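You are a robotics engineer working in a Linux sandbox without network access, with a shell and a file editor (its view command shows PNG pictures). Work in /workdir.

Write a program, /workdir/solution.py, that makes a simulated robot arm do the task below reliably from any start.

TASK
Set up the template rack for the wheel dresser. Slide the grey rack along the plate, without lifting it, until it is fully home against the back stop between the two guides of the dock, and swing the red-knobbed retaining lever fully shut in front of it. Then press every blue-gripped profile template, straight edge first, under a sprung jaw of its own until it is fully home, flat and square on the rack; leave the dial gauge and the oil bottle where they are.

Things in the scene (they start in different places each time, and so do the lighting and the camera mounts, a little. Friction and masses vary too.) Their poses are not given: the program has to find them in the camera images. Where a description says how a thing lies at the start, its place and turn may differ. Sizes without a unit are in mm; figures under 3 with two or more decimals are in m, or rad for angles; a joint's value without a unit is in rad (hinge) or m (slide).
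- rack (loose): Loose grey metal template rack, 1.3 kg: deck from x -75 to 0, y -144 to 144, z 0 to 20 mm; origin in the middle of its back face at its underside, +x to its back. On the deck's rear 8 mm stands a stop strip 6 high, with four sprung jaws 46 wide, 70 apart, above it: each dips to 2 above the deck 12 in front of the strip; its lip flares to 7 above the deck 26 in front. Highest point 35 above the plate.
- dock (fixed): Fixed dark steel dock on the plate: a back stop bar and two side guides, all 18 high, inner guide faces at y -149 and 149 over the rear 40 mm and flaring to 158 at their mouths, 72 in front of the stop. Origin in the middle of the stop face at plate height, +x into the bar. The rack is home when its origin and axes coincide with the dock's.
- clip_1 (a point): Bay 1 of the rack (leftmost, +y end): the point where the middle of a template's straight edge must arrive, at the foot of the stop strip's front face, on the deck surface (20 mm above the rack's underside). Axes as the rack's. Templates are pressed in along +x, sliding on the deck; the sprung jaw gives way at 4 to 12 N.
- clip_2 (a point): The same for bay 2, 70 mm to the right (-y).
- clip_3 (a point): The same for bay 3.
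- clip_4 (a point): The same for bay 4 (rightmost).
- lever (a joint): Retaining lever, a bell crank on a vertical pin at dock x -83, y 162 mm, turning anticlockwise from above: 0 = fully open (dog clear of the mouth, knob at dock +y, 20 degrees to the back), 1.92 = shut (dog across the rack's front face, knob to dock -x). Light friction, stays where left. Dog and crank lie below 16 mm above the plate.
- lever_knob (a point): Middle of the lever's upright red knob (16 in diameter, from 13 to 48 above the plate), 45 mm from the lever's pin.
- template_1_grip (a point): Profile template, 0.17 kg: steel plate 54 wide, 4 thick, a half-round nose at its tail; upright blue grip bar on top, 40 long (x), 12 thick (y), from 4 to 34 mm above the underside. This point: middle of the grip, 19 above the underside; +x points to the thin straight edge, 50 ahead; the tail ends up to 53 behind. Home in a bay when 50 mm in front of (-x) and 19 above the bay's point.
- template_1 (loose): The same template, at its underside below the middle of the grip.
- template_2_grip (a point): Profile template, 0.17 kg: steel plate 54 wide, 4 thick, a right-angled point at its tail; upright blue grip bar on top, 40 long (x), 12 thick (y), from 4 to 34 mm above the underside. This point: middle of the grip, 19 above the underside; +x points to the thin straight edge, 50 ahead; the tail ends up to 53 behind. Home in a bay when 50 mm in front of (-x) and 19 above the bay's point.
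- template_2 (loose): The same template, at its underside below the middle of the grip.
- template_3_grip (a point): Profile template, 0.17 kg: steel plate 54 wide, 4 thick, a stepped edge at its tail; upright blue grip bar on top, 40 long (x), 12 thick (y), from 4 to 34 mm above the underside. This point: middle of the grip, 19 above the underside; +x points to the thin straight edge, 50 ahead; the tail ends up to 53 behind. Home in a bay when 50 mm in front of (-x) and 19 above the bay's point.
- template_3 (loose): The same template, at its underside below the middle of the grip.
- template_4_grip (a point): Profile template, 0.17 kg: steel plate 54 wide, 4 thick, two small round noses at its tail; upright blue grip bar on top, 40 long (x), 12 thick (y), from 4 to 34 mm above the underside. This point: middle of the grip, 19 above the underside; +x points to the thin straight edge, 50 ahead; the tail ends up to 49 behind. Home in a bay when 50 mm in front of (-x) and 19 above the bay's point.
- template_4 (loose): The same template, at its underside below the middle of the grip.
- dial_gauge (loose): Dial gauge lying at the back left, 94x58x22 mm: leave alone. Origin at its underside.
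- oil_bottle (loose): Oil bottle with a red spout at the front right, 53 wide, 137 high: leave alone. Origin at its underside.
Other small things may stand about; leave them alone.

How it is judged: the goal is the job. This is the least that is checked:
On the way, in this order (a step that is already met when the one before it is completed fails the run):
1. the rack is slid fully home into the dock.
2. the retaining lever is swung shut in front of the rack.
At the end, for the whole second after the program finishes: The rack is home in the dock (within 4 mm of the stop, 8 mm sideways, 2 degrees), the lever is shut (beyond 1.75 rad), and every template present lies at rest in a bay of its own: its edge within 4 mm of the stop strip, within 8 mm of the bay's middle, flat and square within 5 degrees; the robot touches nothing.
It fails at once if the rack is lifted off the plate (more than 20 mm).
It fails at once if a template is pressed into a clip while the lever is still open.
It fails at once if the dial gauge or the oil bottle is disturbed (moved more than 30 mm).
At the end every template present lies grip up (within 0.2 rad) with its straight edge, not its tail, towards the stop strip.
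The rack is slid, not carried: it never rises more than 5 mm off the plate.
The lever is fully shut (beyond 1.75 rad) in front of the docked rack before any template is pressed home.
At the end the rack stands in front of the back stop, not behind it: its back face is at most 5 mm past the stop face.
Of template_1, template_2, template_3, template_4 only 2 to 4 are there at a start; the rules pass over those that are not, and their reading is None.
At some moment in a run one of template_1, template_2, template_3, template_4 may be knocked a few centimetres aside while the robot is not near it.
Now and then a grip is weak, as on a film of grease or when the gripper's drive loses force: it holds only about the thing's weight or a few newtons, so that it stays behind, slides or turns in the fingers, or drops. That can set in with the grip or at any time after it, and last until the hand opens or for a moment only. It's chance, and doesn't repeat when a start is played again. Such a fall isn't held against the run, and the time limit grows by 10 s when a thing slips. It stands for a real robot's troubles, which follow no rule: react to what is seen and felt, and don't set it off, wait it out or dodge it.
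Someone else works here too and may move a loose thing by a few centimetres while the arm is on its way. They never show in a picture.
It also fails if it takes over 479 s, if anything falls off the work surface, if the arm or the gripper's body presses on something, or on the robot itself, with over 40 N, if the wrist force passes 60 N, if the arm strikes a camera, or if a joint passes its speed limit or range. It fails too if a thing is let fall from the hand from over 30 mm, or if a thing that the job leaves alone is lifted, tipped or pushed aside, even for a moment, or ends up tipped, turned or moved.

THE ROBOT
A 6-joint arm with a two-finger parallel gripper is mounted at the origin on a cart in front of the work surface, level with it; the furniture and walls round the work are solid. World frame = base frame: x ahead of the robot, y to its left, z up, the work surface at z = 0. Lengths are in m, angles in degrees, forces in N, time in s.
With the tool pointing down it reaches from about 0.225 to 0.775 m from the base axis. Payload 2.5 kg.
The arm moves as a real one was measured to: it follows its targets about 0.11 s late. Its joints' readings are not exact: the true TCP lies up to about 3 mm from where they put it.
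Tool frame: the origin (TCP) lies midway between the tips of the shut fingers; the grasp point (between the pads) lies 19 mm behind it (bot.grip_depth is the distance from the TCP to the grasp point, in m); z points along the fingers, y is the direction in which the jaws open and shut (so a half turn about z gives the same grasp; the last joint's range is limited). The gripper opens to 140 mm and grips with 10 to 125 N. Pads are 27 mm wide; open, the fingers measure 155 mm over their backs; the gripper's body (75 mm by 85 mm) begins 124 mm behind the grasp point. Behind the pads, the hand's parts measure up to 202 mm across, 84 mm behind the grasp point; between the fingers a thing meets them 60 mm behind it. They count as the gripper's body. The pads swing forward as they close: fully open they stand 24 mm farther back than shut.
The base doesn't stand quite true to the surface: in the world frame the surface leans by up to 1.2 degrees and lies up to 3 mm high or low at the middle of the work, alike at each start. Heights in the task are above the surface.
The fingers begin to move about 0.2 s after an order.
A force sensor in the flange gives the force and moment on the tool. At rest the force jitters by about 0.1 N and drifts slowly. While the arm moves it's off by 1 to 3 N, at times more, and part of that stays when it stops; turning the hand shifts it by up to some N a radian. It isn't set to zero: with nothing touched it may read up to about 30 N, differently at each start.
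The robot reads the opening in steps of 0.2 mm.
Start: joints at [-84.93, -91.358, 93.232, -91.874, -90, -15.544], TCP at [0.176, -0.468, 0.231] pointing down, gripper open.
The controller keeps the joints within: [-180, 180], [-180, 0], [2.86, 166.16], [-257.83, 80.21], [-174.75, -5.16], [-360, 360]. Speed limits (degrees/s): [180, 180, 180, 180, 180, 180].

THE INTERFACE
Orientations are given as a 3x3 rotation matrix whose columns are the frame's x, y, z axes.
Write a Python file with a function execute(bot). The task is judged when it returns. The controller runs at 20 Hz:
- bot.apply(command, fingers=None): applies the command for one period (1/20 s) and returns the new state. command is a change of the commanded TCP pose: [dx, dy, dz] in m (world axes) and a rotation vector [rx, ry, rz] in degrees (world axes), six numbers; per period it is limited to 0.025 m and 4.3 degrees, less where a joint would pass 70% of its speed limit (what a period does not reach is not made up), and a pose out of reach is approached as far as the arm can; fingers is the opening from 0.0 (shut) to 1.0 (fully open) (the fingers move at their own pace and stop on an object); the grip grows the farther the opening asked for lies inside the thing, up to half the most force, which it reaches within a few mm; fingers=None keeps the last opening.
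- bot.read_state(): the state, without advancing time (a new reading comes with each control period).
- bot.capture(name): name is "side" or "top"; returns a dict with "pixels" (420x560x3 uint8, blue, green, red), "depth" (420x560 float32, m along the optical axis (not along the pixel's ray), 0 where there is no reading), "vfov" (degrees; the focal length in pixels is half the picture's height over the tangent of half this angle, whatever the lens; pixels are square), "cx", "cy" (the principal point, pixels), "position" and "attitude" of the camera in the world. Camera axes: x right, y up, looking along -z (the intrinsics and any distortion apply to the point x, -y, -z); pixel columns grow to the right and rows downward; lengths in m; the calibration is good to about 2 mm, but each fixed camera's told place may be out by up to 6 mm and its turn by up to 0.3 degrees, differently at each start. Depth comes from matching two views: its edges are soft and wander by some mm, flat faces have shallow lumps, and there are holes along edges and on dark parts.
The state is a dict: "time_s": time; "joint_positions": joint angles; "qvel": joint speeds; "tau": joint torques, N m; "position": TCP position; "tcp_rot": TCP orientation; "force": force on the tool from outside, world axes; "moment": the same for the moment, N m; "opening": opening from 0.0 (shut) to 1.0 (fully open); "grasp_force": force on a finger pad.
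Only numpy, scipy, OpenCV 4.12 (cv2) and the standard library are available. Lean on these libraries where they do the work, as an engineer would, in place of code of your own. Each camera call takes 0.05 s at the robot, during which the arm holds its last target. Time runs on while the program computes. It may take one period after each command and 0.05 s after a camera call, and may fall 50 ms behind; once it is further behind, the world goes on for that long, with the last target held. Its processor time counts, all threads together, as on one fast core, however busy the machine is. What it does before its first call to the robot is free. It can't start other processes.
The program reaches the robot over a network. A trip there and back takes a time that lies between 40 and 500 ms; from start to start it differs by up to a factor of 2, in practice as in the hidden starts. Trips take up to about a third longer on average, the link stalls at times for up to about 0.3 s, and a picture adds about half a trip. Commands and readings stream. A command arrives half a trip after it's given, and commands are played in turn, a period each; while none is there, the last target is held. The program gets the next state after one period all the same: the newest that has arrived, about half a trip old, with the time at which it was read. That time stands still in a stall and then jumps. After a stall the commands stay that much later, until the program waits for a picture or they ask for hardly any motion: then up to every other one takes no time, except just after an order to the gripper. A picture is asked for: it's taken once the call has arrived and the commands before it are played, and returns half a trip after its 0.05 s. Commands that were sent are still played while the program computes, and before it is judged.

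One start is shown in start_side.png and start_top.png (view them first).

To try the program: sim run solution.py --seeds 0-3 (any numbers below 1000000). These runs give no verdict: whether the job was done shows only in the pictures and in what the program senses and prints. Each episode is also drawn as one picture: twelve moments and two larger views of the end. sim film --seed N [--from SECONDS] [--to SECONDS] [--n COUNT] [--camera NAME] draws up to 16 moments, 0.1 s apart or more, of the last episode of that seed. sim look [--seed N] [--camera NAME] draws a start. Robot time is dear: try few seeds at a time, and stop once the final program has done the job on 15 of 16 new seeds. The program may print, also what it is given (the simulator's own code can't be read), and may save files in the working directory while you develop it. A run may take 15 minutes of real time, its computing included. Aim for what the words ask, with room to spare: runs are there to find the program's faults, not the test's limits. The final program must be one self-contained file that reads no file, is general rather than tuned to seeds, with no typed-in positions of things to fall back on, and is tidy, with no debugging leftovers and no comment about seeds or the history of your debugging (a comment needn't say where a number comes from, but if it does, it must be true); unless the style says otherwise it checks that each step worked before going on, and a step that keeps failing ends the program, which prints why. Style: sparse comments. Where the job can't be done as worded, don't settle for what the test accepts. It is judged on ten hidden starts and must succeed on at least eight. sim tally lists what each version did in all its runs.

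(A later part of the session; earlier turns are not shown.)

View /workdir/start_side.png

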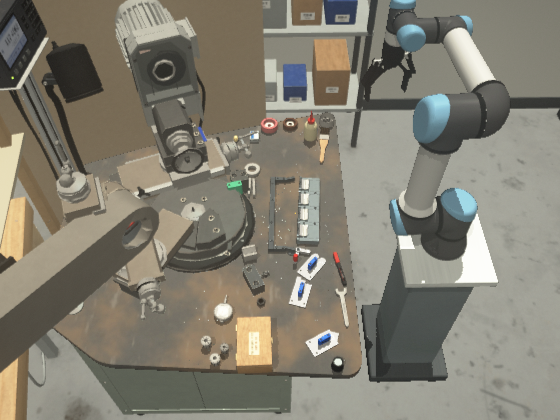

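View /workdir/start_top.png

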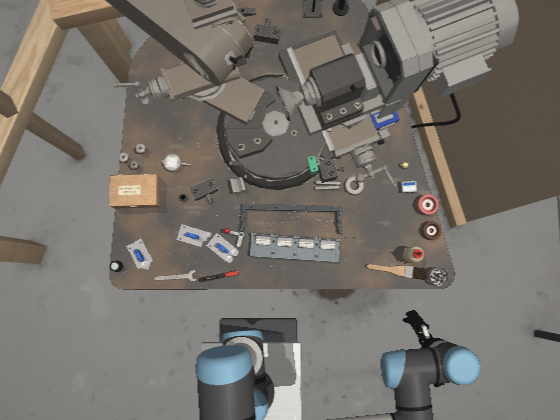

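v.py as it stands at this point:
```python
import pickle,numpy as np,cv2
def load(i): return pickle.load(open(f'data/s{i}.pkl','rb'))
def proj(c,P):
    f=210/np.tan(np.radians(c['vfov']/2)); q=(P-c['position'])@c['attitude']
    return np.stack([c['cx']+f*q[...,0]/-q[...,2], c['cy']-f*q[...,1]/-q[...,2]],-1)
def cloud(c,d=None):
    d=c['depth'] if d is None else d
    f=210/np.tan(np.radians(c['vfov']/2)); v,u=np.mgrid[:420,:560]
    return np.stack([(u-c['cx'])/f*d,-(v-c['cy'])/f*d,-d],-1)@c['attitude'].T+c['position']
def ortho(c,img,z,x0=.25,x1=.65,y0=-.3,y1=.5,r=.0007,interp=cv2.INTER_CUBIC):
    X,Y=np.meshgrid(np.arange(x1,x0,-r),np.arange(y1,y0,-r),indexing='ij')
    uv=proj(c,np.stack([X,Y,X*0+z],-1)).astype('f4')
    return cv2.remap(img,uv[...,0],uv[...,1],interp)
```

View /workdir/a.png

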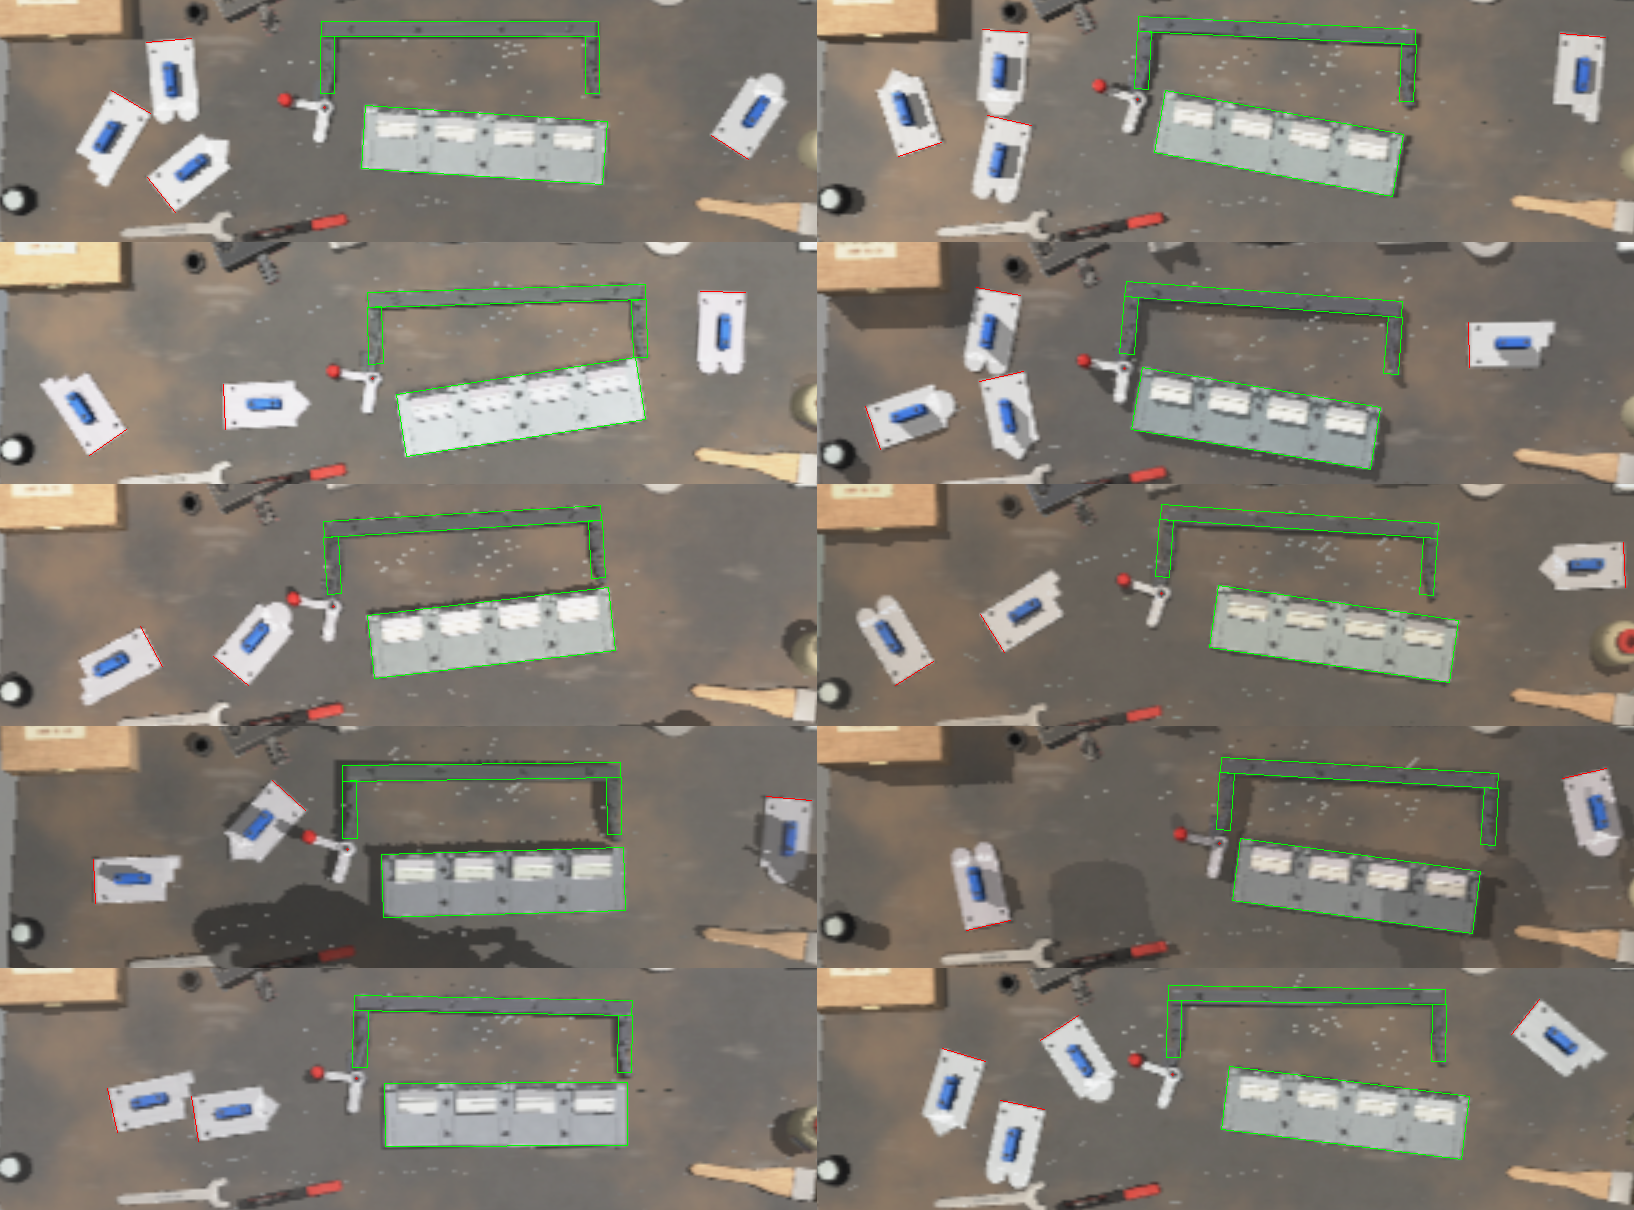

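```bash
cd /workdir; cat > tail.txt <<'E'


_execute = execute
def execute(bot):
    import pickle
    np.set_printoptions(precision=2, suppress=True, linewidth=200)
    caps, states = [], []
    class W:
        def read_state(s): return bot.read_state()
        def apply(s, c, f=None):
            r = bot.apply(c, f); states.append(r); return r
        def capture(s, n):
            c = bot.capture(n); caps.append((n, bot.read_state()['time_s'], c)); return c
    try: _execute(W())
    finally:
        k=int(abs(caps[0][2]['position'][0])*1e7)%100000; print('KEY',k)
        pickle.dump((caps,states),open(f'data/r{k}.pkl','wb'))
E
cat > ends.py <<'E'
from v import *
import sys,re
t=open(sys.argv[1]).read();ims=[]
for sd,k in zip(re.findall(r'^seed (\d+): ',t,re.M),re.findall(r'KEY (\d+)',t)):
    caps,_=pickle.load(open(f'data/r{k}.pkl','rb'));r=[]
    for n in('top','side'):
        c=[c for m,_,c in caps if m==n][-1];r.append(ortho(c,c['pixels'],.02,.39,.64,-.32,.16,.0006))
    im=np.hstack(r);cv2.putText(im,sd,(5,25),0,.8,(0,255,255),2);ims.append(im)
cv2.imwrite('a.png',np.vstack(ims))
E
cat > go.sh <<'E'
cat solution.py tail.txt > dev.py; sim run dev.py --seeds $1 > log_$1.txt; cat log_$1.txt; python3 ends.py log_$1.txt
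E
time bash go.sh 0-1
```

View /workdir/a.png

```text
seed 0: stopped at 304.99 s: the program stopped with an error, or used up its computing time (304.99 s, 6.45 s of it while the program computed)
  peaks (forces smoothed over 0.04 s; joint_speed as a share of its limit): {'wrist_N': 31.86, 'joint_speed': 0.69}; upsets: ['template_1 knocked at 46.3 s']
  printed:
    Traceback (most recent call last):
      File "/workdir/dev.py", line 851, in execute
        pickle.dump((caps,states),open(f'data/r{k}.pkl','wb'))
        ~~~~~~~~~~~^^^^^^^^^^^^^^^^^^^^^^^^^^^^^^^^^^^^^^^^^^^
    OSError: [Errno 27] File too large
    DBG cam dock [595. -91.   0.] pin [-84.09 161.15] 4
    DBG 41.6417 plate 4.147341817773757 [[ -13.46  135.11]
     [ -13.46 -133.35]] [[ -18.68  143.15]
     [ -22.3  -141.23]]
    DBG dock [593.15 -91.79   0.01] offset [-2.81 -1.  ]
    DBG 43.875 rack -93.2837481057955 -30.50013265625969 -4.586598114390077 lever 0.17661850583788485
    DBG moved [-0.59  7.98  0.01]
    DBG 54.0333 grip 72.20999999999998 [ 2.3  -0.91 -4.67] 4.100000000000001 64.57917036334948
    DBG 59.2 slid 72.044 [  0.45  -0.48 -14.33]
    DBG 77.3833 slid 72.044 [ -0.22  -0.68 -14.23]
    DBG side rack [-36.14   1.25   0.01]
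    DBG 96.7583 pushed True -0.28369489434564343 [-25.42  -1.66  15.21] 2.6426408246320756
    DBG 99.125 rack 0.6300149732613235 -1.6311593732305922 -0.5705378765274886 lever 0.17666426530633883
    DBG 120.55 lever 2.0052517948082293 [18.05 13.78 -1.38] 20.086
    DBG 124.45 rack 0.6259210383317443 -1.6799997364801136 -0.5741738028008576 lever 1.9054157076104792
    DBG 124.45 [([-48.95, 345.73, 0.08], 0, True), ([-115.84, 422.48, -0.54], 0, True), ([-146.31, -341.43, 2.53], 0, True), ([-153.43, 322.37, 2.24], 0, True)]
    DBG errs {}
    DBG room [np.float64(38.47033162296621), np.float64(23.217739218925786)]
    DBG fresh 0 169 224
    134 s, seat the templates: the hand did not arrive where it was sent
    DBG 136.9833 [([-48.97, 345.73, 0.08], 0, True), ([-115.88, 422.49, -0.54], 0, True), ([-146.28, -341.43, 2.53], 0, True), ([-153.46, 322.34, 2.24], 0, True)]
    DBG errs {}
    DBG room [np.float64(40.695747523874914), np.float64(23.401620957616572)]
    DBG fresh 0 169 224
    147 s, seat the templates: the hand did not arrive where it was sent
    DBG 149.875 [([-48.94, 345.73, 0.08], 0, True), ([-115.88, 422.47, -0.54], 0, True), ([-146.26, -341.42, 2.53], 0, True), ([-153.45, 322.34, 2.24], 0, True)]
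    DBG errs {}
    DBG room [np.float64(40.43715904368297), np.float64(19.97657418284676)]
    DBG fresh 0 169 225
    160 s, seat the templates: the hand did not arrive where it was sent
    DBG 162.4833 [([-48.97, 345.73, 0.08], 0, True), ([-115.9, 422.49, -0.54], 0, True), ([-146.26, -341.42, 2.53], 0, True), ([-153.46, 322.36, 2.24], 0, True)]
    DBG errs {}
    DBG room [np.float64(40.93198800729023), np.float64(23.352318171865292)]
    DBG fresh 0 168 224
    172 s, seat the templates: the hand did not arrive where it was sent
    DBG 175.1167 [([-48.94, 345.73, 0.08], 0, True), ([-115.84, 422.49, -0.54], 0, True), ([-146.28, -341.43, 2.53], 0, True), ([-153.44, 322.37, 2.24], 0, True)]
    DBG errs {}
    DBG room [np.float64(40.63218406894769), np.float64(23.7648875783184)]
    DBG fresh 0 170 224
    185 s, seat the templates: the hand did not arrive where it was sent
    DBG 187.8 [([-48.94, 345.73, 0.08], 0, True), ([-115.87, 422.49, -0.54], 0, True), ([-146.29, -341.41, 2.53], 0, True), ([-153.44, 322.34, 2.24], 0, True)]
    DBG errs {}
    DBG room [np.float64(39.66063671974775), np.float64(24.361977910595748)]
    DBG fresh 0 172 224
    198 s, seat the templates: the hand did not arrive where it was sent
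    DBG 200.7083 [([-48.95, 345.72, 0.08], 0, True), ([-115.88, 422.48, -0.54], 0, True), ([-146.29, -341.4, 2.53], 0, True), ([-153.46, 322.36, 2.24], 0, True)]
    DBG errs {}
    DBG room [np.float64(40.79608694764033), np.float64(27.25359020539262)]
    DBG fresh 0 169 226
    211 s, seat the templates: the hand did not arrive where it was sent
    DBG 213.4333 [([-48.94, 345.73, 0.08], 0, True), ([-115.88, 422.47, -0.54], 0, True), ([-146.28, -341.41, 2.53], 0, True), ([-153.46, 322.37, 2.24], 0, True)]
    DBG errs {}
    DBG room [np.float64(37.795288301819056), np.float64(26.672060430092728)]
    DBG fresh 0 170 225
    223 s, seat the templates: the hand did not arrive where it was sent
    DBG 226.2917 [([-48.96, 345.74, 0.08], 0, True), ([-115.84, 422.48, -0.54], 0, True), ([-146.3, -341.4, 2.53], 0, True), ([-153.45, 322.38, 2.24], 0, True)]
    DBG errs {}
    DBG room [np.float64(38.149659398202374), np.float64(23.568213772351335)]
    DBG fresh 0 169 225
    236 s, seat the templates: the hand did not arrive where it was sent
    DBG 238.9833 [([-48.96, 345.73, 0.08], 0, True), ([-115.85, 422.5, -0.54], 0, True), ([-146.3, -341.4, 2.53], 0, True), ([-153.44, 322.37, 2.24], 0, True)]
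    DBG errs {}
    DBG room [np.float64(37.31705511870841), np.float64(26.157342242560176)]
    DBG fresh 0 173 224
    249 s, seat the templates: the hand did not arrive where it was sent
    DBG 251.925 [([-48.97, 345.72, 0.08], 0, True), ([-115.9, 422.48, -0.54], 0, True), ([-146.31, -341.41, 2.53], 0, True), ([-153.44, 322.37, 2.24], 0, True)]
    DBG errs {}
    DBG room [np.float64(40.826295516990115), np.float64(24.903057010211093)]
    DBG fresh 0 172 224
    262 s, seat the templates: the hand did not arrive where it was sent
    DBG 264.9 [([-48.95, 345.73, 0.08], 0, True), ([-115.88, 422.48, -0.54], 0, True), ([-146.32, -341.43, 2.53], 0, True), ([-153.45, 322.38, 2.24], 0, True)]
    DBG errs {}
    DBG room [np.float64(39.990016232198705), np.float64(24.518616284436725)]
    DBG fresh 0 165 225
    275 s, seat the templates: the hand did not arrive where it was sent
    DBG 277.6083 [([-48.96, 345.74, 0.08], 0, True), ([-115.86, 422.49, -0.54], 0, True), ([-146.31, -341.41, 2.53], 0, True), ([-153.45, 322.39, 2.24], 0, True)]
    DBG errs {}
    DBG room [np.float64(40.671451246655415), np.float64(20.750941048687437)]
    DBG fresh 0 167 223
    288 s, seat the templates: the hand did not arrive where it was sent
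    DBG 290.625 [([-48.95, 345.73, 0.08], 0, True), ([-115.89, 422.47, -0.54], 0, True), ([-146.31, -341.42, 2.53], 0, True), ([-153.45, 322.37, 2.24], 0, True)]
    DBG errs {}
    DBG room [np.float64(41.303322008320364), np.float64(23.672781690062855)]
    DBG fresh 0 170 223
    301 s, seat the templates: the hand did not arrive where it was sent
    Stopped: could not seat the templates: the hand did not arrive where it was sent
    KEY 14485
seed 1: stopped at 386.78 s: the program stopped with an error, or used up its computing time (386.78 s, 3.57 s of it while the program computed)
  peaks (forces smoothed over 0.04 s; joint_speed as a share of its limit): {'wrist_N': 29.82, 'joint_speed': 0.62}; upsets: ['template_3 knocked at 39.5 s']
  printed:
    Traceback (most recent call last):
      File "/workdir/dev.py", line 851, in execute
        pickle.dump((caps,states),open(f'data/r{k}.pkl','wb'))
        ~~~~~~~~~~~^^^^^^^^^^^^^^^^^^^^^^^^^^^^^^^^^^^^^^^^^^^
    OSError: [Errno 27] File too large
    DBG cam dock [581.   -59.     0.06] pin [-82.23 160.39] 4
    DBG 49.8417 plate 4.082884457283565 [[ -13.48  135.01]
     [ -13.48 -133.48]] [[ -20.29  142.99]
     [ -20.69 -141.47]]
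    DBG dock [588.01 -69.18   0.06] offset [ 5.93 -8.76]
    DBG 52.1417 rack -92.24377772461487 -28.89238448711029 -1.4809705160906983 lever 0.1436580468644788
    DBG moved [ 0.26  5.99 -0.02]
    DBG 63.4583 grip 72.37599999999999 [-4.13  2.33 15.24] 3.9000000000000017 61.57132297754288
    DBG 69.9083 slid 72.044 [ -0.62  -0.46 -13.18]
    DBG 91.675 slid 72.044 [  0.46   0.08 -13.05]
    DBG side rack [-35.06   0.37   0.01]
    DBG 113.6667 pushed True -0.27022090351273675 [-24.12  -0.87  13.62] 2.6927680043729185
    DBG 115.9667 rack 0.452636913031912 -16.453118266769454 0.06186936686510737 lever 0.14345315635229028
    DBG side rack [16.09 17.21 -0.03]
    DBG 125.7417 pushed True -0.21801012873515901 [-22.67  -1.7   13.02] 2.721805042754038
    DBG 128.1 rack 0.44933465543309764 -16.30464723625646 0.07481941987020627 lever 0.1434184233741056
    DBG side rack [ 4.74 -4.12  0.06]
    DBG 137.6417 pushed True -0.23839498954771443 [-23.87  -0.7   14.47] 2.7079761670703935
    DBG 140.0083 rack 0.4538605272508303 0.03536559915982221 -0.007926876372954925 lever 0.1434091416255301
    DBG 164.875 lever 2.0390488884420517 [-3.28  6.94 -0.41] 20.086
    DBG 169.1167 rack 0.49023888557900863 -16.636999967580493 -0.030974466830907706 lever 1.9138344220427026
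    DBG 191.425 lever -0.06845259600167086 [-15.21  -8.83   5.17] 20.086
    DBG 194.85 rack 0.4471497622577483 -16.298789765632645 0.07294287554421248 lever -0.0025740103433160577
    DBG side rack [ 6.73 -4.25  0.07]
    DBG 205.1417 pushed True -0.20944184591368753 [-22.36  -1.25  12.89] 2.7316232158010023
    DBG 207.4667 rack 0.47575334012984577 0.05026417291179663 -0.005703826064710665 lever -0.0025740103433160577
    DBG 232.55 lever 2.039241421594012 [-4.28  7.1   0.74] 20.086
    DBG 236.7167 rack 0.6819888063764526 -0.14686310035693603 -0.22313277198108145 lever 1.914530635278842
    DBG 236.7167 [([-40.04, 325.86, -1.99], 0, True), ([-102.56, -339.13, 1.2], 0, True), ([-98.46, 454.84, -1.87], 0, True), ([-163.29, 304.75, -1.36], 0, True)]
    DBG errs {}
    DBG room [np.float64(48.66873828499624), np.float64(24.438803105492916)]
    DBG fresh 0 105 110
    DBG 252.925 steel 2.9915041939867546 4.991504193986755 11.786 [-0.76  0.36  0.11] 7.3336536437273026
    255 s, seat the templates: the fingers stand 0 mm apart on a 12 mm grip
    DBG 257.05 [([-39.27, 325.72, -2.0], 0, True), ([-102.54, -339.1, 1.2], 0, True), ([-98.48, 454.78, -1.87], 0, True), ([-163.3, 304.78, -1.36], 0, True)]
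    DBG errs {}
    DBG room [np.float64(48.02175645110309), np.float64(25.66963244065748)]
    DBG fresh 0 96 101
    DBG 273.1667 steel 2.990790199591019 4.990790199591019 9.628 [ 0.46 -0.68  2.52] 61.29783868789673
    282 s, seat the templates: the hand did not arrive where it was sent
    DBG 285.05 [([-102.55, -339.13, 1.2], 0, True), ([-98.47, 454.78, -1.87], 0, True), ([-163.29, 304.73, -1.36], 0, True)]
    DBG errs {}
    DBG room [np.float64(100.0), np.float64(100.0)]
    DBG fresh 0 136 136
    DBG 299.625 steel 3.182656007173448 5.182656007173448 9.628 [0.23 0.24 3.81] 61.17315888404846
    308 s, seat the templates: the hand did not arrive where it was sent
    DBG 310.85 [([-102.56, -339.15, 1.2], 0, True), ([-98.43, 454.86, -1.87], 0, True)]
    DBG errs {}
    DBG room [np.float64(70.8952332717858), np.float64(27.7882723160168)]
    DBG fresh 0 133 137
    DBG 325.7 steel 4.061748762155712 6.061748762155712 9.628 [-1.01  0.29  3.17] 61.31103873252869
    334 s, seat the templates: the hand did not arrive where it was sent
    DBG 335.85 [([-98.45, 454.81, -1.87], 0, True)]
    DBG errs {}
    DBG room [np.float64(75.06570905878954), np.float64(92.46951897460852)]
    DBG fresh 0 90 89
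    DBG 351.7667 steel 3.0075751555147523 5.007575155514752 9.628 [-1.02 -0.88  3.39] 61.308499574661255
    361 s, seat the templates: the hand did not arrive where it was sent
    DBG 363.4167 []
    DBG errs {}
    363 s, seat the templates: a template is missing from view
    DBG 365.675 []
    DBG errs {}
    366 s, seat the templates: a template is missing from view
    DBG 368.0 []
    DBG errs {}
    368 s, seat the templates: a template is missing from view
    DBG 370.325 []
    DBG errs {}
    370 s, seat the templates: a template is missing from view
    DBG 372.8083 []
    DBG errs {}
    373 s, seat the templates: a template is missing from view
    DBG 375.2667 []
    DBG errs {}
    375 s, seat the templates: a template is missing from view
    DBG 377.5667 []
    DBG errs {}
    378 s, seat the templates: a template is missing from view
    DBG 379.8833 []
    DBG errs {}
    380 s, seat the templates: a template is missing from view
    DBG 382.3 []
    DBG errs {}
    382 s, seat the templates: a template is missing from view
    Stopped: could not seat the templates: a template is missing from view
    KEY 12043
seed 0 drawn, picture: /workdir/pics/film_27_0.png
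seed 1 drawn, picture: /workdir/pics/film_27_1.png
2 run
Traceback (most recent call last):
  File "/workdir/ends.py", line 5, in <module>
    caps,_=pickle.load(open(f'data/r{k}.pkl','rb'));r=[]
           ~~~~~~~~~~~^^^^^^^^^^^^^^^^^^^^^^^^^^^^^
_pickle.UnpicklingError: pickle data was truncated

real	8m5.498s
user	0m0.579s
sys	0m0.103s
```

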